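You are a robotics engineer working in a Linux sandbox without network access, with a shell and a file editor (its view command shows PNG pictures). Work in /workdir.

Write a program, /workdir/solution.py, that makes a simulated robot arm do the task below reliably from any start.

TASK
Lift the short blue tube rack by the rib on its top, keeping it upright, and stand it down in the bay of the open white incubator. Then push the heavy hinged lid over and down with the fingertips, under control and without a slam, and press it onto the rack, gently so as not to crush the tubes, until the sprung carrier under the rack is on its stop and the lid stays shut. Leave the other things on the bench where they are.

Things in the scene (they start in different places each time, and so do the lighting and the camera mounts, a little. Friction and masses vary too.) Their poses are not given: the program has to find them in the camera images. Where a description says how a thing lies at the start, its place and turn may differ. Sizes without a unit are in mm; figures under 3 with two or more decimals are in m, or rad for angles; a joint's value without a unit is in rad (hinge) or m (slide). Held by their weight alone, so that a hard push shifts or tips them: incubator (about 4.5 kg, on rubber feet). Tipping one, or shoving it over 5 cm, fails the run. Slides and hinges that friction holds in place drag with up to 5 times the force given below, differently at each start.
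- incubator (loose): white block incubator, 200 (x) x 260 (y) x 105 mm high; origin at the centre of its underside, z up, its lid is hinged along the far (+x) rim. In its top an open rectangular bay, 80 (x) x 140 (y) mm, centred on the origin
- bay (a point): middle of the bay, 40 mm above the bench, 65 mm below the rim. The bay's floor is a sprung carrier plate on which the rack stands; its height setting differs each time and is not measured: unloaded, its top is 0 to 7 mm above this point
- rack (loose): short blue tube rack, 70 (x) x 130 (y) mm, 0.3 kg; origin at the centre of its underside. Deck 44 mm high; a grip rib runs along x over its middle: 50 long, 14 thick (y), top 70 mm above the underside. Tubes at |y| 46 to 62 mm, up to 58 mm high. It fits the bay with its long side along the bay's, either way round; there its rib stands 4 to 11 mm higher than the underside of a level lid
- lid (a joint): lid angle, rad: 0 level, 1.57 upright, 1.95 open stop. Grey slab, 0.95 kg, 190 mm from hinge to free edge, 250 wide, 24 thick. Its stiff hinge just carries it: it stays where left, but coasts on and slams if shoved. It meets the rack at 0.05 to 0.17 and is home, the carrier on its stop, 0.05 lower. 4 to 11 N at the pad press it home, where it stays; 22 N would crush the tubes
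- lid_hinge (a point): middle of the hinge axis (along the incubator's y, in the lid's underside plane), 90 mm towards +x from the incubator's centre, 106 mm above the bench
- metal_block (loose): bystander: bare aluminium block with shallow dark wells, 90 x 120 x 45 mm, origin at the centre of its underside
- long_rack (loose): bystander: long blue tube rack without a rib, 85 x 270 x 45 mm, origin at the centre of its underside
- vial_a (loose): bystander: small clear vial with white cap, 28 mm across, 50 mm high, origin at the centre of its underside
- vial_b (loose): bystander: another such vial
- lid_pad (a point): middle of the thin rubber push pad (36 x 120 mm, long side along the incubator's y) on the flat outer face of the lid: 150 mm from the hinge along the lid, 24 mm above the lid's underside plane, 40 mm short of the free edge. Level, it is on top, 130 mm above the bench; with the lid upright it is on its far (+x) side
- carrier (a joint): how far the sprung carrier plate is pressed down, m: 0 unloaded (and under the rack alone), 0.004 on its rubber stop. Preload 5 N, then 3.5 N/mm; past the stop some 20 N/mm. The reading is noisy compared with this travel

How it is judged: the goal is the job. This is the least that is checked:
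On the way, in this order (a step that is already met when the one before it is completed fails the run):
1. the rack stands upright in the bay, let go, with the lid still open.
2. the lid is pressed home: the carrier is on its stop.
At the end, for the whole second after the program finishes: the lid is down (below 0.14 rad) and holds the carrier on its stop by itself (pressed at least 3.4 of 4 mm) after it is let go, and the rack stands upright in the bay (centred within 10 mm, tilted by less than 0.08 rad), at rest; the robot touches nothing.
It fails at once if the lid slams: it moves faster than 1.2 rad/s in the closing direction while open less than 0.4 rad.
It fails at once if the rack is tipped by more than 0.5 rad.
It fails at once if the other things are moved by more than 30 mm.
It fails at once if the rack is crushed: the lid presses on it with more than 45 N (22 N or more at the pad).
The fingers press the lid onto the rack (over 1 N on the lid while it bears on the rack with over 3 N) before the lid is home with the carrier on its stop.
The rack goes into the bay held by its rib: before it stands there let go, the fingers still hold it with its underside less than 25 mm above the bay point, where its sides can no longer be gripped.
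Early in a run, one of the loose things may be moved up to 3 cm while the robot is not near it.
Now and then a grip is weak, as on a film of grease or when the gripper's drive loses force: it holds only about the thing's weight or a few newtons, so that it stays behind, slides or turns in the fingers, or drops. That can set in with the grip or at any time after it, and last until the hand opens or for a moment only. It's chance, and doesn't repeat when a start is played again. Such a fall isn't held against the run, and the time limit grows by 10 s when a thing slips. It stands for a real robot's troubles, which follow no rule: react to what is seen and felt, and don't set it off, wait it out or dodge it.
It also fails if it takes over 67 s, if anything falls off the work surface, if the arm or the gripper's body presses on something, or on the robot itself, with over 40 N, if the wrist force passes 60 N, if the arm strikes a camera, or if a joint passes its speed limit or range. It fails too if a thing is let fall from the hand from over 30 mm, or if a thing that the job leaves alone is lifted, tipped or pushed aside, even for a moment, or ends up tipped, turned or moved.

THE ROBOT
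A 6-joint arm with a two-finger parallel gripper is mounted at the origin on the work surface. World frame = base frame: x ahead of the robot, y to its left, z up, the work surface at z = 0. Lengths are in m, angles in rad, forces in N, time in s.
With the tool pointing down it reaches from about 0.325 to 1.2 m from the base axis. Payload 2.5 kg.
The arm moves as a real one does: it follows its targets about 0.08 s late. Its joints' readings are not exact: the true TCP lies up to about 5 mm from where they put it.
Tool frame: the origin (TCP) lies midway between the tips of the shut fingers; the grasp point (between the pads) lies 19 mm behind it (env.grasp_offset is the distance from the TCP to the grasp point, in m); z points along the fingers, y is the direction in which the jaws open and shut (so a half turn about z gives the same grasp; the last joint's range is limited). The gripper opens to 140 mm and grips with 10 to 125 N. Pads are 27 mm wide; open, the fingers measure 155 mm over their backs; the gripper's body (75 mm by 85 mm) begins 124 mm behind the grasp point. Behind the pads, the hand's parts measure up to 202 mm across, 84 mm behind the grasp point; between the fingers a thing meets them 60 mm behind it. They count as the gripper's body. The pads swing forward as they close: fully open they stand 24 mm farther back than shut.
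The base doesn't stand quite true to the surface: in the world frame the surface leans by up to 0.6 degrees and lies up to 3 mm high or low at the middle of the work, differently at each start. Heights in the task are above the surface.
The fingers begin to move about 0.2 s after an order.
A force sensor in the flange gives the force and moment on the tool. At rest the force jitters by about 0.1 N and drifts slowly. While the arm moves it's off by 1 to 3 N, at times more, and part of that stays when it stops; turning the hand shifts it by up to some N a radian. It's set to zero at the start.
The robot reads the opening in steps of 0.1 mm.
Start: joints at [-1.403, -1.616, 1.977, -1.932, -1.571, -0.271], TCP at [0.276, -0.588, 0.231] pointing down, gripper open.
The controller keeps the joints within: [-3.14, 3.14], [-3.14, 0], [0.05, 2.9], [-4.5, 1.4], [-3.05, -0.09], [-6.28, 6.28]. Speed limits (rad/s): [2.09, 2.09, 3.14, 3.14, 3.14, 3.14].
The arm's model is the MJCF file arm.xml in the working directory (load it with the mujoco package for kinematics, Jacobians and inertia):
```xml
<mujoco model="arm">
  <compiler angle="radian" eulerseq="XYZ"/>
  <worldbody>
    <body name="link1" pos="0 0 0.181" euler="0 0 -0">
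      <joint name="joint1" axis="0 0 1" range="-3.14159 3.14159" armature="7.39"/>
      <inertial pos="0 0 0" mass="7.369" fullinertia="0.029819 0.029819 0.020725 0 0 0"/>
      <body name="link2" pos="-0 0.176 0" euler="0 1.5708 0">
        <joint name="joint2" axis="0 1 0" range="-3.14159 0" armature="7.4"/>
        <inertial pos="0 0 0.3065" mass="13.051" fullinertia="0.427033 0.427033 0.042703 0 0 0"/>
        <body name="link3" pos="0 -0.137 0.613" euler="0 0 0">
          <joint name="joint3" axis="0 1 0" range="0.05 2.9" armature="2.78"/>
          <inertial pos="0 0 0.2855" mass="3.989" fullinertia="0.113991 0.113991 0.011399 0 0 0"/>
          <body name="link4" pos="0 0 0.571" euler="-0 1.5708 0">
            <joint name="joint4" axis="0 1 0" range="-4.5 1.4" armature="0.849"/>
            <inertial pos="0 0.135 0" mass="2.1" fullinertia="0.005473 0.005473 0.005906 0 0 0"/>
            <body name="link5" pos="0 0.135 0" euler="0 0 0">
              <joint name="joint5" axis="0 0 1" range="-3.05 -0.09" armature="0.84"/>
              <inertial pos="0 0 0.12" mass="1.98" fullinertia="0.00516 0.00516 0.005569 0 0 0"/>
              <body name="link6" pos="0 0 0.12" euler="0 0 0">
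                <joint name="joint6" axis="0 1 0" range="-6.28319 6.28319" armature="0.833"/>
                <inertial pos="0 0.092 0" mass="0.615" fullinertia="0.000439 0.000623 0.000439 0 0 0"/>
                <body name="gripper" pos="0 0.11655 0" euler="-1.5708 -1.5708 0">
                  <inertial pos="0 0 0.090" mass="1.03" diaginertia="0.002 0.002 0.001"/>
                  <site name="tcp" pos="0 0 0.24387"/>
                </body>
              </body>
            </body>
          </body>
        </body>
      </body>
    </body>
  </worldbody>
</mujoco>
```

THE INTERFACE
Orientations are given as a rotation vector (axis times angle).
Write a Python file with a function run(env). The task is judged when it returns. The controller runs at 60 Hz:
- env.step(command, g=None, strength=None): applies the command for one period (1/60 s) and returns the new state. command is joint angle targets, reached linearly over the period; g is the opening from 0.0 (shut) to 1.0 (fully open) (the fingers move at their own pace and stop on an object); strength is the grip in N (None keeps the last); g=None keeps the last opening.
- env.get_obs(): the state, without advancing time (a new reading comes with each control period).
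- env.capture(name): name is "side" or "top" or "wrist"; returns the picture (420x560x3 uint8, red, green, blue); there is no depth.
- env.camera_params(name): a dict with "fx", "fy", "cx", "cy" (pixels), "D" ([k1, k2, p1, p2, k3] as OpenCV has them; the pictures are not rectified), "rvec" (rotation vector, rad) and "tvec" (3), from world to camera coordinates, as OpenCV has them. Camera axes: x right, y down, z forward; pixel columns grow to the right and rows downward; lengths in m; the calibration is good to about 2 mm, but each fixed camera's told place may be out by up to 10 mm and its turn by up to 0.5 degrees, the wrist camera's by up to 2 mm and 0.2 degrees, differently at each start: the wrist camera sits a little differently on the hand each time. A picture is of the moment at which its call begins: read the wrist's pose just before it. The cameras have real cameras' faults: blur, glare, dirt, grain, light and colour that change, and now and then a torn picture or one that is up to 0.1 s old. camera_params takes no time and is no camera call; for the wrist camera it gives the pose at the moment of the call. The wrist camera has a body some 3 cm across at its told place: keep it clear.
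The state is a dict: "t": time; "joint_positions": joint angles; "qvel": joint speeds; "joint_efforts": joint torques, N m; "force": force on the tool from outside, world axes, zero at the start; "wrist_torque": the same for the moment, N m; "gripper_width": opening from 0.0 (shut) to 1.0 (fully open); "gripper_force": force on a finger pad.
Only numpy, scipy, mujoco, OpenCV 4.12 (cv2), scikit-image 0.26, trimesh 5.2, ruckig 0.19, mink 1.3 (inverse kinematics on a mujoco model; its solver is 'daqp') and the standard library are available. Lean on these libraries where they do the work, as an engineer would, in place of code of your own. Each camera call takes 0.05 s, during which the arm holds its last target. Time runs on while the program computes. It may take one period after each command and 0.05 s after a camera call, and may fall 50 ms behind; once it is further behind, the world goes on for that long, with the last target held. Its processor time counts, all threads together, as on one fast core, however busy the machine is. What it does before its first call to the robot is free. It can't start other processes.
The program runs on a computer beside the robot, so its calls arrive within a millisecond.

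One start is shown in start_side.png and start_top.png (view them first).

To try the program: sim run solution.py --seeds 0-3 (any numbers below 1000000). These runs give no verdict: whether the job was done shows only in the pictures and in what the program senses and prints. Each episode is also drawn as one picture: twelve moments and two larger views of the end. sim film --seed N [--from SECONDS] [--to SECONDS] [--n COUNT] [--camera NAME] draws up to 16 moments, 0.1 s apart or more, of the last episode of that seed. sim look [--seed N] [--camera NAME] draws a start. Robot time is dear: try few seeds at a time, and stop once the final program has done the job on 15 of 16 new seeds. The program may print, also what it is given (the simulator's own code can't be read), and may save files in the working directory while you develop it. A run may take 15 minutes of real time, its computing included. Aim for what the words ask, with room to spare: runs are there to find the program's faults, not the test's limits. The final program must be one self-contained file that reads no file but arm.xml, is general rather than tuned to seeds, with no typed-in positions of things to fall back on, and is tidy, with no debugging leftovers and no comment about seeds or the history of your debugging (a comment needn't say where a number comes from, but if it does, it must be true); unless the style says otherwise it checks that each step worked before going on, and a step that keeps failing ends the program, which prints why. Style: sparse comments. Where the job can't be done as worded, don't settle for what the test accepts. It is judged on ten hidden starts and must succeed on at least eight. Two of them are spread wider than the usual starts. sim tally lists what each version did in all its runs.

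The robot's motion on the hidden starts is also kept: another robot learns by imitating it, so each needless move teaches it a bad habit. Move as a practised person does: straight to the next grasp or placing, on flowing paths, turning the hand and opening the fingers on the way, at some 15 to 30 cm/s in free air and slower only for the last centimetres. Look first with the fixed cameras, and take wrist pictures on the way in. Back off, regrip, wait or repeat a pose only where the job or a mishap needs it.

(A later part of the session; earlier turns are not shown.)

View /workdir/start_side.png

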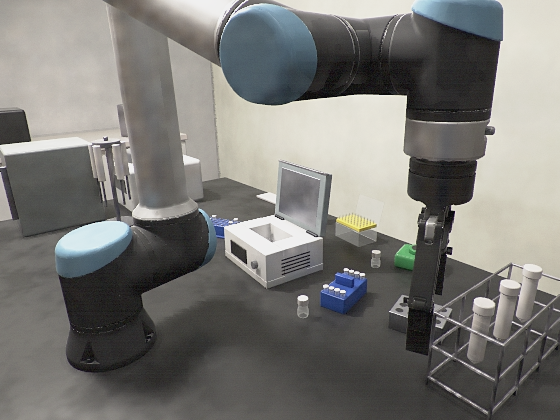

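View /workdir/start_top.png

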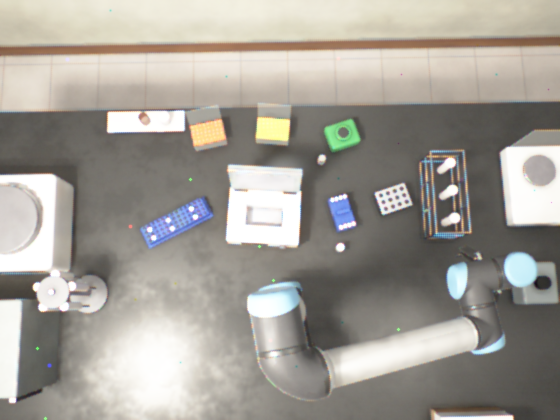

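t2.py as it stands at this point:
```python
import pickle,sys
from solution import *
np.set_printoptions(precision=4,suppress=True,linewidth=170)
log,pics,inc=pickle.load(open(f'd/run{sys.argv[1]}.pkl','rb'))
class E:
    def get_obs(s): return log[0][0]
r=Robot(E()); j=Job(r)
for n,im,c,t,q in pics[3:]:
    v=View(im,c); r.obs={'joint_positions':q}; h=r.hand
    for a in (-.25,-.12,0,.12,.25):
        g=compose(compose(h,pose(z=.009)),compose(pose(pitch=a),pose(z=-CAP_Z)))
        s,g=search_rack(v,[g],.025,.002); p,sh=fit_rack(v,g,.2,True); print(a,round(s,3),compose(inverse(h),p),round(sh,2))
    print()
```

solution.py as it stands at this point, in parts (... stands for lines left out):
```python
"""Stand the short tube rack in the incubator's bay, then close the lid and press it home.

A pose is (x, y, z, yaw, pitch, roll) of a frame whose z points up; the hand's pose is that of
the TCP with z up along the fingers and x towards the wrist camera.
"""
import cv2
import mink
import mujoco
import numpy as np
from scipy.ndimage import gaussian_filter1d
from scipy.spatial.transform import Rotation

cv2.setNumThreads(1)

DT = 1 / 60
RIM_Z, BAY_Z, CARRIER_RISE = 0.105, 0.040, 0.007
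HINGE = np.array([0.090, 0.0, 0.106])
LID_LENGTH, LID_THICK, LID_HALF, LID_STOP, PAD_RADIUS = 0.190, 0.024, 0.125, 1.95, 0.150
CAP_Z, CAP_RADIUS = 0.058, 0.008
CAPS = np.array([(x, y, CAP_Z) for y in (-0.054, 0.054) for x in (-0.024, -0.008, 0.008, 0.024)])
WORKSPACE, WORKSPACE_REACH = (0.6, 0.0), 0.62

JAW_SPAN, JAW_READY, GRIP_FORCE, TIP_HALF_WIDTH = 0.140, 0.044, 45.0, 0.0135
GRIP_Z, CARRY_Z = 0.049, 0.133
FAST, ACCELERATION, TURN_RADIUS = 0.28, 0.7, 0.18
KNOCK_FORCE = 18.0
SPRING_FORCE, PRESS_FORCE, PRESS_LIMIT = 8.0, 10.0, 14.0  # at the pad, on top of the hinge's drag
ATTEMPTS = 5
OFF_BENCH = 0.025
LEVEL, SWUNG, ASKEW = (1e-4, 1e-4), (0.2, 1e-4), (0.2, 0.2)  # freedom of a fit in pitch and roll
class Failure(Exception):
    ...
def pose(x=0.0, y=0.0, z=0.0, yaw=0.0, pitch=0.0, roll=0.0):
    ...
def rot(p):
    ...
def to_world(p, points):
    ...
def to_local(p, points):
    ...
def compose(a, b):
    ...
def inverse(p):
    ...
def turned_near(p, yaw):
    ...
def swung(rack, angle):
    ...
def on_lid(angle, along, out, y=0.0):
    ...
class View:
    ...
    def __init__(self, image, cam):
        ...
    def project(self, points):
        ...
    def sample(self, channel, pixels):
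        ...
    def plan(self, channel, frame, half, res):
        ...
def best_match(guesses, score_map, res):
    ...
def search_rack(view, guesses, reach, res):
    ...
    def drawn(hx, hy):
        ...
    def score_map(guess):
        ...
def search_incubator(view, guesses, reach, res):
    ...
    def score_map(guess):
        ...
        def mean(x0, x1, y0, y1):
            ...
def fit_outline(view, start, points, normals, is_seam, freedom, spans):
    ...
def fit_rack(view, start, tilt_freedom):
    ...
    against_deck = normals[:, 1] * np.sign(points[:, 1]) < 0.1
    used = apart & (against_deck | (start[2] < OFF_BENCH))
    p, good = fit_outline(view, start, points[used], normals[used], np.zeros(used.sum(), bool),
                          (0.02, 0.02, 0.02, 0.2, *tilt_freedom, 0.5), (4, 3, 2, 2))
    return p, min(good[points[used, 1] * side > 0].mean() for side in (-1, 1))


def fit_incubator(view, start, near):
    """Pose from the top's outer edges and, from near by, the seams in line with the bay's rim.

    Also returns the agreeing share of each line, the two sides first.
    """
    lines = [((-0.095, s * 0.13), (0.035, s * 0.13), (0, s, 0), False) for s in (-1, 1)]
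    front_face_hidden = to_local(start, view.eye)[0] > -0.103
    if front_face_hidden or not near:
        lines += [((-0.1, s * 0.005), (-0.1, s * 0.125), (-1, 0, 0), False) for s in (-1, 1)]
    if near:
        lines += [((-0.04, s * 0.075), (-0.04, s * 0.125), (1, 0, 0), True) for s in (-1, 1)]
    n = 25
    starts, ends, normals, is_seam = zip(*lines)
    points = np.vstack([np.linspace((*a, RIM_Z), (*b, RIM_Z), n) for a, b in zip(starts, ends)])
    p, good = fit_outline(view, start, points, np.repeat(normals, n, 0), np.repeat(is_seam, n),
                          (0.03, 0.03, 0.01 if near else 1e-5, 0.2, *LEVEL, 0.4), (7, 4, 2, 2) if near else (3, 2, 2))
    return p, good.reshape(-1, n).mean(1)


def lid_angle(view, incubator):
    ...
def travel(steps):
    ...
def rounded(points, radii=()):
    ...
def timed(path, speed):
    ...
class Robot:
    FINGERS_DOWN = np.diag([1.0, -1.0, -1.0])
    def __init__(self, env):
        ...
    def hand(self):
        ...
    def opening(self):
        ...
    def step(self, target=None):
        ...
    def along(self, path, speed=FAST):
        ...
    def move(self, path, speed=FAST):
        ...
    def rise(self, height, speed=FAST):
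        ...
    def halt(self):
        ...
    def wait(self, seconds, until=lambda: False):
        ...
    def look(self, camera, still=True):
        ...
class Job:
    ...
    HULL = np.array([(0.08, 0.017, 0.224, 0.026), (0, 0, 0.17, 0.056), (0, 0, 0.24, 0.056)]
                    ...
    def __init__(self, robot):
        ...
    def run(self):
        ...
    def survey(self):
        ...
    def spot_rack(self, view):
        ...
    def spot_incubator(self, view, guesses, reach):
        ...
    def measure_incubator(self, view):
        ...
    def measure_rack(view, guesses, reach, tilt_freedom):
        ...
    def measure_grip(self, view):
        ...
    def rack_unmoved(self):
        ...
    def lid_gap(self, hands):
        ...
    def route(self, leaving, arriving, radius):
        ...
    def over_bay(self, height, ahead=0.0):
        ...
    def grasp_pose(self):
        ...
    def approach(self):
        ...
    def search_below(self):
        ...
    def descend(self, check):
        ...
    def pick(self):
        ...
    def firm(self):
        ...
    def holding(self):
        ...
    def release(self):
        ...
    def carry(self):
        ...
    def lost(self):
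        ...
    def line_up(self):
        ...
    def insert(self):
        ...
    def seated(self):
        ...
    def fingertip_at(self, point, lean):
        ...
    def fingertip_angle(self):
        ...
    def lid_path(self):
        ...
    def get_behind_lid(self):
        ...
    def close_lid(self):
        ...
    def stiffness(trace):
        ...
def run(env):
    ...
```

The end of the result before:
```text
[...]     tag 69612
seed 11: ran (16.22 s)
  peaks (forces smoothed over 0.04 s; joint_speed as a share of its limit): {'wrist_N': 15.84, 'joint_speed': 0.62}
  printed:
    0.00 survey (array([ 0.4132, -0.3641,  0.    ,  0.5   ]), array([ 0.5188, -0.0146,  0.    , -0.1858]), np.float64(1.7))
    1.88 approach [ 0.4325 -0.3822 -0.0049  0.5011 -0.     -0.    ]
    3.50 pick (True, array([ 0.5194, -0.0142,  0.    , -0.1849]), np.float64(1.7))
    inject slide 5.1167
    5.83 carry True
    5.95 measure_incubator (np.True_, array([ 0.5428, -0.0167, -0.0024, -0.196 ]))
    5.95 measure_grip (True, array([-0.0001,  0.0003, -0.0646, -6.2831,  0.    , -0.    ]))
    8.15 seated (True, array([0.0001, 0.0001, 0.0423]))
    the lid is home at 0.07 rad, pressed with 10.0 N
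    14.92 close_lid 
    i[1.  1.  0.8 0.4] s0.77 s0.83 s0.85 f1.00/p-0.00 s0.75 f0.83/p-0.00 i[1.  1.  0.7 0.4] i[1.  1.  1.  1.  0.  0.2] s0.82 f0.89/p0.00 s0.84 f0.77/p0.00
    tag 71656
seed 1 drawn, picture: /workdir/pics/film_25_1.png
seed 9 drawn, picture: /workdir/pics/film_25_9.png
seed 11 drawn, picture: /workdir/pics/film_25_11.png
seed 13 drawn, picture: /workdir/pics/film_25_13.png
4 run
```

```bash
cd /workdir; mkdir -p keep; cp d/run69758.pkl keep/a.pkl; cp d/run69612.pkl keep/b.pkl; python - <<'E'
import pickle,cv2,numpy as np
rows=[]
for tag,idx in (('a',(4,5,6,7,8,8)),('b',(5,6,7,8,9,10))):
    log,pics,inc=pickle.load(open(f'keep/{tag}.pkl','rb')); print([(p[0],round(p[3],1)) for p in pics])
    ims=[cv2.resize(pics[i][1][130:310,170:410,::-1],None,fx=2.3,fy=2.3,interpolation=cv2.INTER_CUBIC) for i in idx]
    rows+=[np.hstack(ims[:3]),np.hstack(ims[3:])]
cv2.imwrite('d/m.png',np.vstack(rows))
E
sim film --seed 9 --from 6.5 --to 14 --n 8 --camera side; sim film --seed 13 --from 5.3 --to 11.5 --n 8 --camera side
```

View /workdir/d/m.png

```text
[('top', 0.0), ('wrist', 2.3), ('wrist', 3.1), ('top', 3.7), ('wrist', 6.2), ('wrist', 7.1), ('wrist', 8.1), ('wrist', 9.3), ('wrist', 10.3)]
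[('top', 0.0), ('wrist', 2.5), ('wrist', 3.2), ('top', 3.9), ('wrist', 6.7), ('wrist', 7.3), ('wrist', 8.2), ('wrist', 8.9), ('wrist', 9.9), ('wrist', 12.5), ('wrist', 14.2), ('wrist', 14.7), ('wrist', 15.0), ('wrist', 15.3), ('wrist', 15.6)]
picture: /workdir/pics/part_1_9.png
picture: /workdir/pics/part_2_13.png
```

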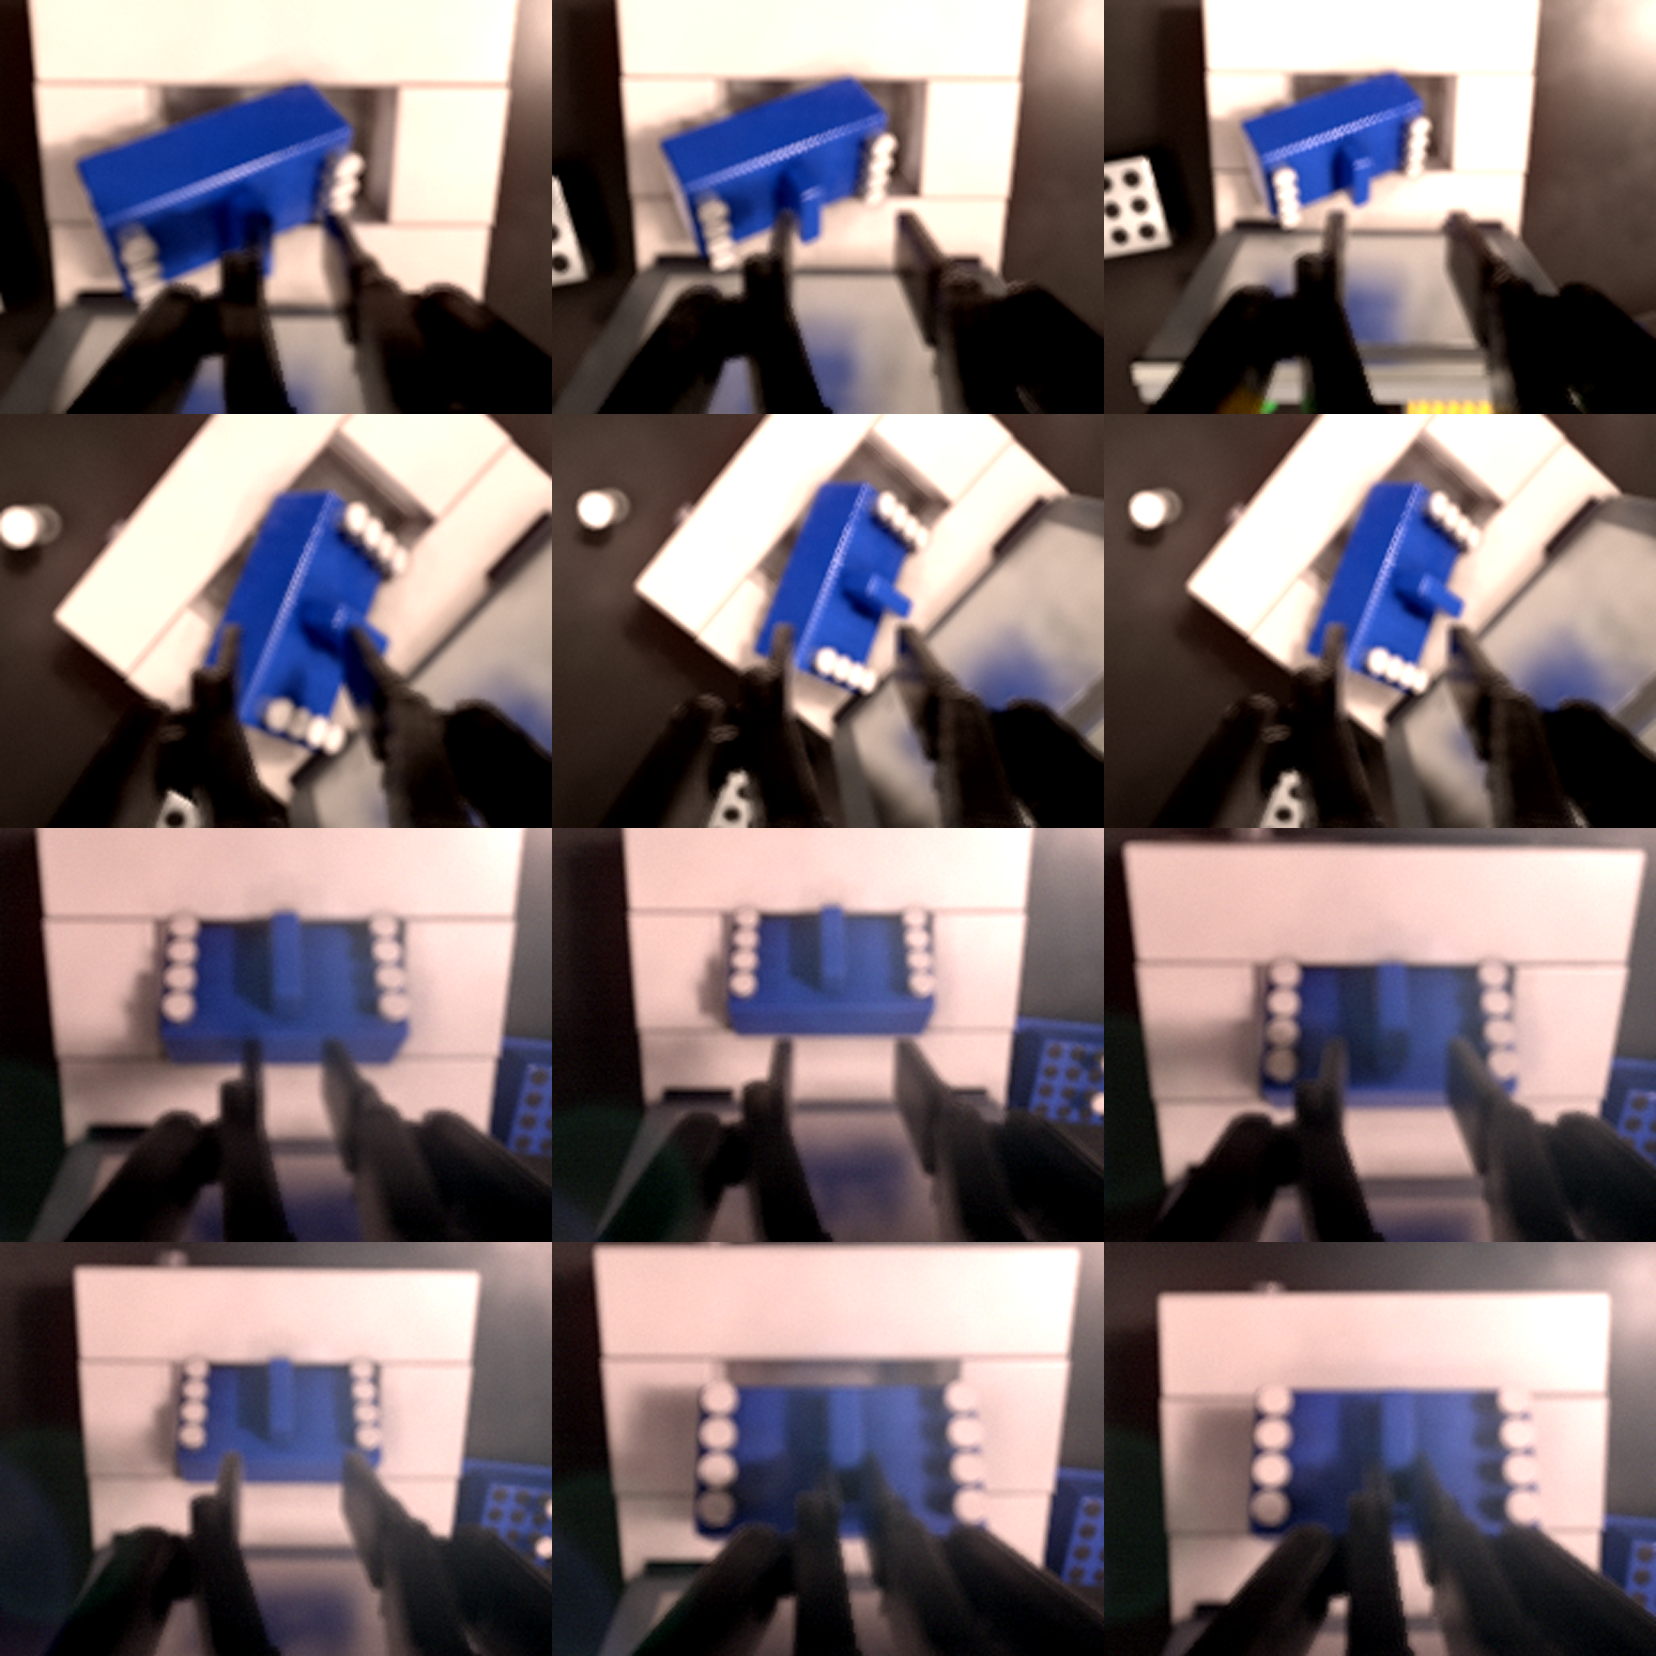

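```bash
cd /workdir; python - <<'E'
s=open('solution.py').read()
def rp(a,b):
    global s
    assert a in s,a
    s=s.replace(a,b)
rp("def fit_incubator",'''def silhouette_match(view, rack):
    """Overlap between the rack's outline in this pose and the blue in the picture."""
    drawn = np.zeros(view.blue.shape, np.uint8)
    for box in (DECK, RIB):
        cv2.fillConvexPoly(drawn, cv2.convexHull(np.int32(view.project(to_world(rack, box)).round())), 1)
    around = cv2.dilate(drawn, np.ones((31, 31), np.uint8)) > 0
    if not around.any():
        return 0.0
    blue, drawn = view.blue[around], drawn[around] > 0
    blue = blue > 0.35 * np.percentile(blue, 90)
    return (blue & drawn).sum() / max((blue | drawn).sum(), 1)


def fit_fallen_rack(view, rough):
    """Pose of a rack that may lean far over, or None; the caps alone would leave its tilt ambiguous."""
    caps, best, found = to_world(rough, (0, 0, CAP_Z)), 0.33, None
    for pitch, roll in product((0, -0.3, 0.3, -0.6, 0.6, -0.85, 0.85), (0, -0.3, 0.3)):
        guesses = [compose(pose(*caps + (view.eye - caps) * nearer, rough[3] + yaw, pitch, roll), pose(z=-CAP_Z))
                   for nearer in (-0.08, 0, 0.08) for yaw in np.linspace(-0.45, 0.45, 7)]
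        fitted, share = fit_rack(view, fit_rack(view, search_rack(view, guesses, 0.03, 0.003)[1], ASKEW)[0], ASKEW)
        quality = np.sqrt(share) * silhouette_match(view, fitted) ** 2
        if quality > best:
            best, found = quality, fitted
    return found


def fit_incubator''')
rp("import cv2\n","from itertools import product\n\nimport cv2\n")
rp("WORKSPACE, WORK","""DECK = np.array(list(product((-0.035, 0.035), (-0.065, 0.065), (0, 0.044))))
RIB = np.array(list(product((-0.025, 0.025), (-0.007, 0.007), (0.044, 0.070))))
WORKSPACE, WORK""")
open('solution.py','w').write(s)
E
cat > t5.py <<'E'
import pickle,time
import solution as S
from solution import *
np.set_printoptions(precision=3,suppress=True,linewidth=170)
ims=[]
for f,idx in (('keep/a',(4,5,6,8)),('keep/b',(5,6,8)),('d/run82921',(4,))):
    log,pics,inc=pickle.load(open(f+'.pkl','rb'))
    class E:
        def get_obs(s): return log[0][0]
    r=Robot(E())
    for i in idx:
        n,im,c,t,q=pics[i]; r.obs={'joint_positions':q}; h=r.hand; v=View(im,c); t=time.time()
        rough=search_rack(v,[pose(*h[:2],z,a) for z in (0,.04,.075,.105) for a in np.arange(0,np.pi,.2)],.14,.004)[1]
        p=fit_fallen_rack(v,rough); im=cv2.resize(im[...,::-1],None,fx=2,fy=2)
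        if p is not None:
            print(p,round(fit_rack(v,p,ASKEW)[1],2),round(silhouette_match(v,p),2),round(time.time()-t,2))
            for P in v.project(to_world(p,np.vstack([DECK,RIB,CAPS]))): cv2.circle(im,tuple(np.round(P*2+.5).astype(int)),2,(0,255,0),-1)
        else: print(None,rough)
        ims.append(im[260:620,340:780])
cv2.imwrite('d/m.png',np.vstack([np.hstack(ims[:4]),np.hstack(ims[4:])]))
E
python t5.py
```

View /workdir/d/m.png

```text
None [ 0.556 -0.054  0.105  2.4    0.     0.   ]
None [ 0.56  -0.056  0.105  2.2    0.     0.   ]
None [ 0.56  -0.056  0.105  2.2    0.     0.   ]
[ 0.551 -0.058  0.1   -0.093  0.605 -0.338] 0.61 0.75 0.58
None [0.436 0.138 0.075 0.    0.    0.   ]
[ 0.445  0.143  0.081  0.115 -0.176  0.055] 0.59 0.73 0.63
None [0.452 0.16  0.    1.6   0.    0.   ]
[ 0.421 -0.089 -0.005  0.168  0.019 -0.056] 1.0 0.73 0.64
```

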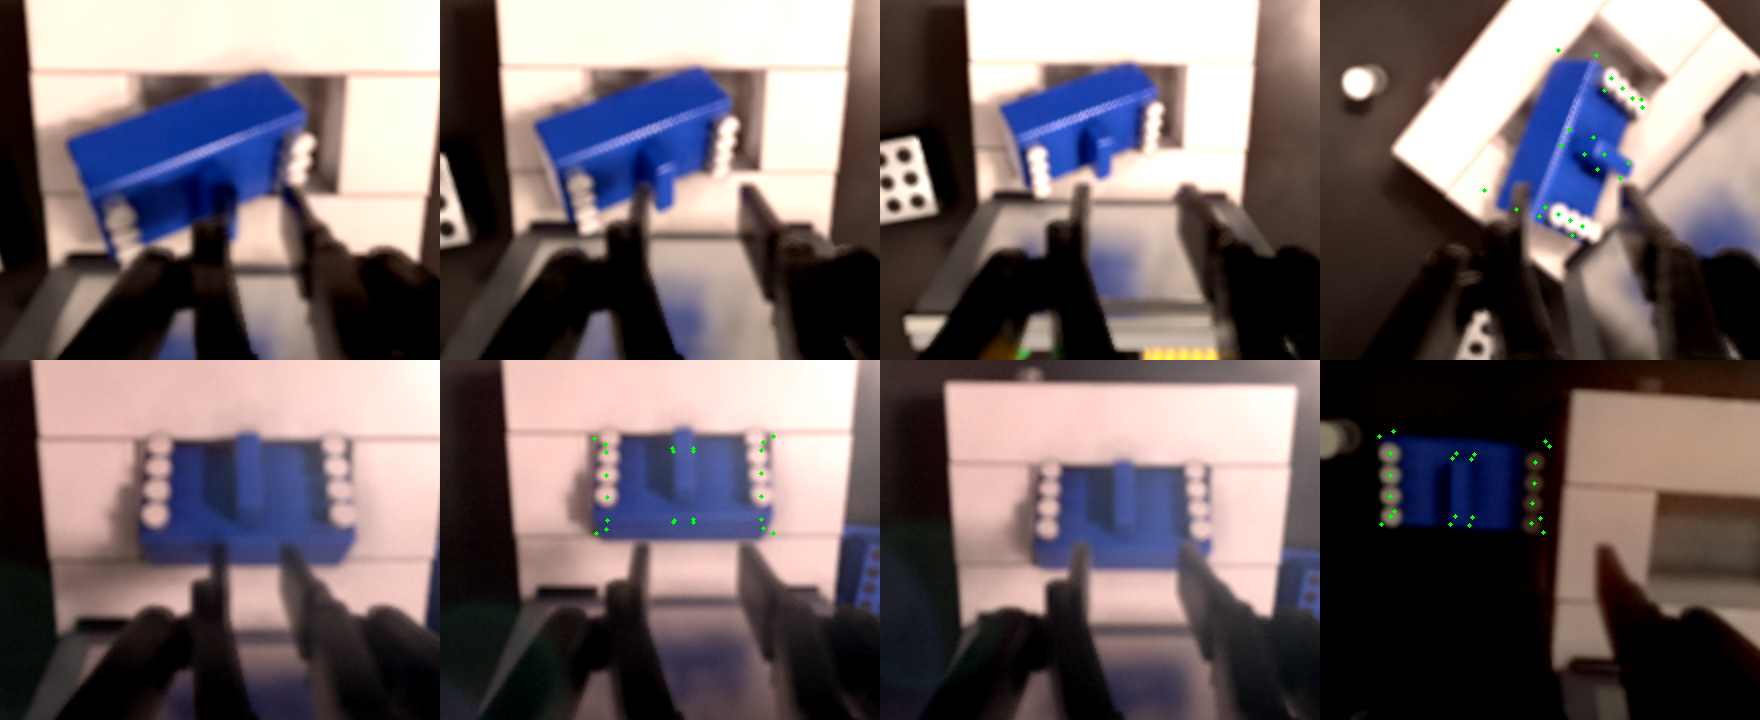

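```bash
cd /workdir; python - <<'E'
s=open('solution.py').read()
i=s.index("def silhouette_match"); j=s.index("def fit_incubator")
s=s[:i]+'''def fit_wedged_rack(view, incubator):
    """Pose of a rack that leans in the bay's mouth: its faces cover the blue, its caps the white."""
    blue = view.blue > 0.4 * np.percentile(view.plan(view.blue, incubator + pose(z=RIM_Z), (25, 35), 0.004), 95)
    blueness = cv2.GaussianBlur(2 * blue.astype(np.float32) - 1, (0, 0), 1.0)
    grid = lambda x, y, z: np.array(list(product(x, y, z)))
    xs, ys, zs = np.linspace(-0.032, 0.032, 8), np.linspace(-0.061, 0.061, 12), np.linspace(0.003, 0.041, 6)
    faces = [(grid(xs, ys[2:-2], [0.044]), (0, 0, 1), 0.07 * 0.09)]
    faces += [(grid([0.035 * s], ys, zs), (s, 0, 0), 0.13 * 0.044) for s in (-1, 1)]
    faces += [(grid(xs, [0.065 * s], zs), (0, s, 0), 0.07 * 0.044) for s in (-1, 1)]
    faces += [(grid(0.7 * xs, [-0.003, 0.003], [0.07]), (0, 0, 1), 0.05 * 0.014)]
    faces += [(np.vstack([CAPS + (0, d, 0) for d in (-0.005, 0, 0.005)]), (0, 0, 1), -0.003),
              (CAPS * (1, 0.78, 1), (0, 0, 1), 0.002)]

    def misfit(poses):
        poses, total = poses.T, 0
        R = rot(poses)
        for points, normal, area in faces:
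            world = np.einsum("nij,kj->nki", R, points) + poses[:, None, :3]
            ray = view.eye - world.mean(1)
            facing = np.maximum((R @ normal * ray).sum(1), 0) / np.linalg.norm(ray, axis=1) ** 3
            total = total - area * facing * view.sample(blueness, view.project(world)).mean(1)
        return total

    centre, spread = incubator + pose(z=0.09, yaw=-np.pi), pose(0.06, 0.09, 0.04, 0.9, 1.1, 0.6)
    rough = differential_evolution(misfit, np.c_[centre - spread, centre + spread], popsize=20, maxiter=90, tol=0,
                                   seed=0, polish=False, vectorized=True, updating="deferred").x
    return fit_rack(view, rough, (0.04, 0.04))


'''+s[j:]
s=s.replace("from scipy.spatial","from scipy.optimize import differential_evolution\nfrom scipy.spatial")
i=s.index("DECK = "); j=s.index("WORKSPACE, WORK"); s=s[:i]+s[j:]
open('solution.py','w').write(s)
t=open('t5.py').read()
t=t.replace(",('d/run82921',(4,))","").replace("(5,6,8)","(5,6,8,7)").replace("p=fit_fallen_rack(v,rough)","p,sh=fit_wedged_rack(v,inc)").replace("round(fit_rack(v,p,ASKEW)[1],2),round(silhouette_match(v,p),2)","round(sh,2)")
t=t.replace("ims=[]","""ims=[]
DECK = np.array(list(product((-0.035, 0.035), (-0.065, 0.065), (0, 0.044))))
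RIB = np.array(list(product((-0.025, 0.025), (-0.007, 0.007), (0.070,))))""")
open('t5.py','w').write(t)
E
python t5.py
```

View /workdir/d/m.png

```text
[ 0.552 -0.058  0.136 -3.655  0.141  0.023] 0.18 0.52
[ 0.57  -0.057  0.127 -3.726  0.259 -0.237] 0.25 0.51
[ 0.57  -0.054  0.132 -3.388  0.128  0.026] 0.14 0.51
[ 0.561 -0.047  0.13  -2.952  0.031  0.226] 0.2 0.51
[ 0.435  0.132  0.123 -3.134  0.062  0.189] 0.27 0.51
[ 0.444  0.131  0.097 -3.17   0.099  0.153] 0.25 0.52
[ 0.451  0.147  0.091 -3.138  0.375 -0.189] 0.32 0.5
[ 0.449  0.133  0.081 -3.127  0.396  0.087] 0.16 0.49
```

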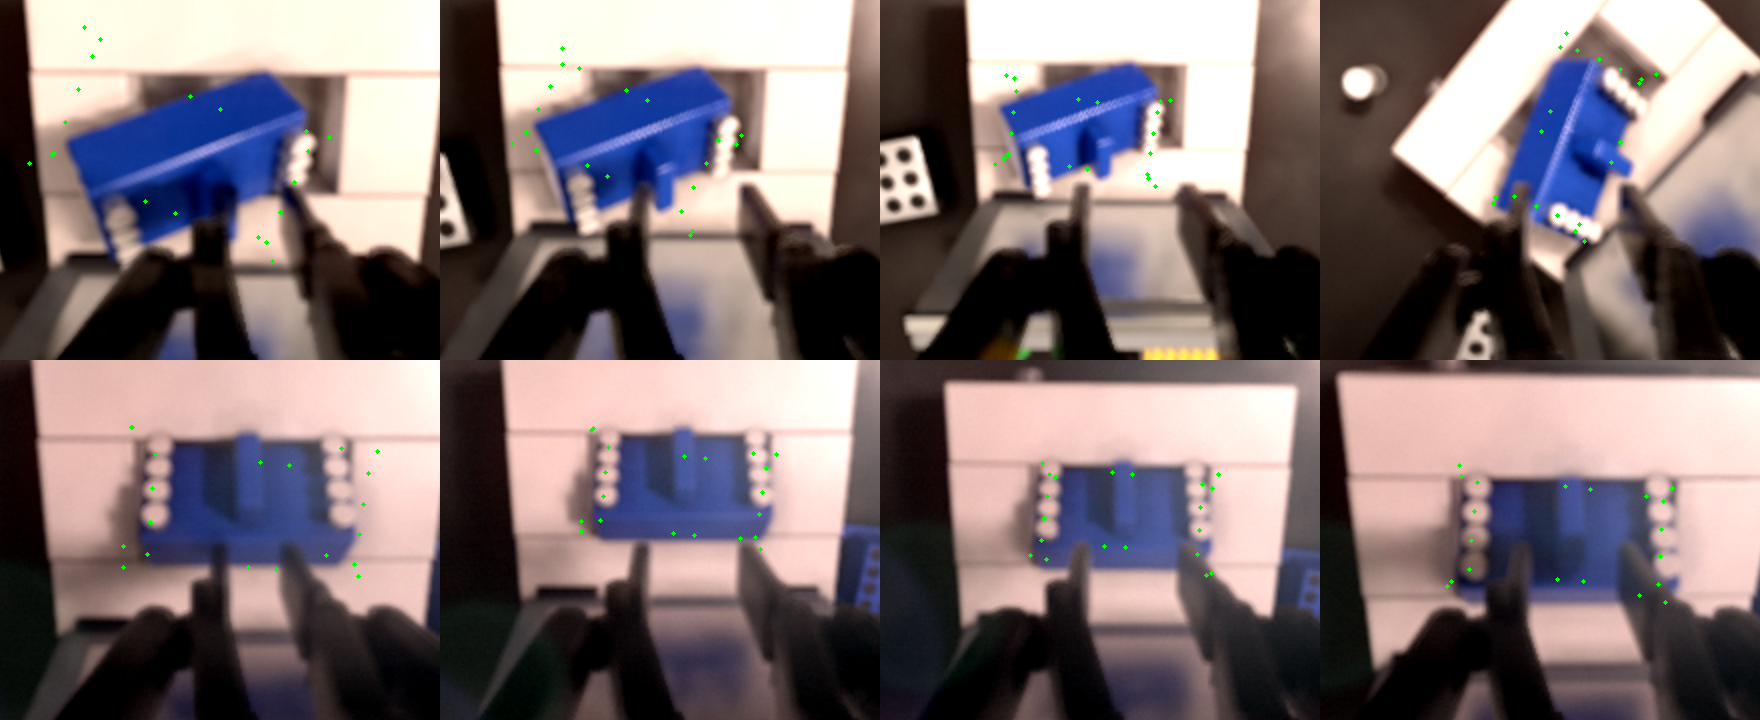

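```bash
cd /workdir; python - <<'E'
s=open('solution.py').read()
i=s.index("def fit_wedged_rack"); j=s.index("def fit_incubator")
s=s[:i]+'''def fit_wedged_rack(view, incubator):
    """Pose of a rack that leans in the bay's mouth: its faces cover the blue, its caps the white in it."""
    blue = view.blue > 0.45 * np.percentile(view.plan(view.blue, incubator + pose(z=RIM_Z), (25, 35), 0.004), 95)
    bay = view.project(to_world(incubator, (0, 0, RIM_Z)))
    blobs = cv2.findContours(np.uint8(blue), cv2.RETR_EXTERNAL, cv2.CHAIN_APPROX_NONE)[0]
    if not blobs:
        return None
    blob = max(blobs, key=lambda c: (np.linalg.norm(c[:, 0] - bay, axis=1) < 60).sum())
    hull = cv2.dilate(cv2.fillConvexPoly(np.zeros(blue.shape, np.uint8), cv2.convexHull(blob), 1), np.ones((3, 3))) > 0
    bright = view.white > 0.6 * np.percentile(view.white[hull], 95)
    body, caps = (cv2.GaussianBlur(2 * np.float32(hull & m) - 1, (0, 0), 1.0) for m in (blue, bright & ~blue))
    grid = lambda x, y, z: np.array(list(product(x, y, z)))
    xs, ys, zs = np.linspace(-0.032, 0.032, 8), np.linspace(-0.061, 0.061, 12), np.linspace(0.003, 0.041, 6)
    disc = np.vstack([CAPS + d for d in grid((-0.004, 0.004), (-0.004, 0.004), [0])])
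    faces = [(body, grid(xs, ys[2:-2], [0.044]), (0, 0, 1), 0.07 * 0.09),
             (body, grid(0.7 * xs, (-0.003, 0.003), [0.07]), (0, 0, 1), 0.05 * 0.014),
             (caps, disc, (0, 0, 1), 0.003)]
    faces += [(body, grid([0.035 * s], ys, zs), (s, 0, 0), 0.13 * 0.044) for s in (-1, 1)]
    faces += [(body, grid(xs, [0.065 * s], zs), (0, s, 0), 0.07 * 0.044) for s in (-1, 1)]

    def misfit(poses):
        poses, total = poses.T, 0
        R = rot(poses)
        for channel, points, normal, area in faces:
            world = points @ R.transpose(0, 2, 1) + poses[:, None, :3]
            ray = view.eye - world.mean(1)
            facing = np.maximum((R @ normal * ray).sum(1), 0) / np.linalg.norm(ray, axis=1) ** 3
            total = total - area * facing * view.sample(channel, view.project(world)).mean(1)
        return total

    centre, spread = incubator + pose(z=0.09, yaw=-np.pi), pose(0.06, 0.09, 0.04, 0.9, 1.1, 0.6)
    rough = differential_evolution(misfit, np.c_[centre - spread, centre + spread], popsize=20, maxiter=120, tol=0,
                                   strategy="rand1bin", recombination=0.95, mutation=0.5,
                                   seed=0, polish=False, vectorized=True, updating="deferred").x
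    print(rough, misfit(rough[:,None])*view.K[0,0]**2/hull.sum())
    return fit_rack(view, rough, (0.04, 0.04))


'''+s[j:]
open('solution.py','w').write(s)
E
python t5.py
```

View /workdir/d/m.png

```text
[ 0.552 -0.064  0.111 -3.3   -0.796  0.487] [-0.676]
[ 0.55  -0.063  0.109 -3.349 -0.776  0.503] 0.23 0.42
[ 0.554 -0.059  0.095 -3.103 -0.778  0.261] [-0.69]
[ 0.545 -0.058  0.103 -3.169 -0.755  0.287] 0.7 0.42
[ 0.554 -0.06   0.087 -3.119 -0.766  0.282] [-0.681]
[ 0.547 -0.059  0.096 -3.159 -0.763  0.311] 0.73 0.42
[ 0.557 -0.064  0.089 -3.188 -0.667  0.39 ] [-0.627]
[ 0.555 -0.062  0.106 -3.21  -0.636  0.426] 0.84 0.44
[ 0.461  0.142  0.069 -3.04   0.65   0.009] [-0.697]
[ 0.459  0.142  0.084 -3.03   0.677  0.003] 0.86 0.43
[ 0.461  0.143  0.068 -3.027  0.652 -0.008] [-0.741]
[ 0.458  0.142  0.083 -3.03   0.673 -0.003] 0.86 0.44
[ 0.462  0.139  0.061 -3.077  0.545  0.034] [-0.672]
[ 0.454  0.14   0.078 -3.024  0.573  0.03 ] 0.8 0.43
[ 0.469  0.135  0.05  -3.017  0.631  0.095] [-0.653]
[ 0.464  0.135  0.069 -3.055  0.628  0.096] 0.07 0.43
```

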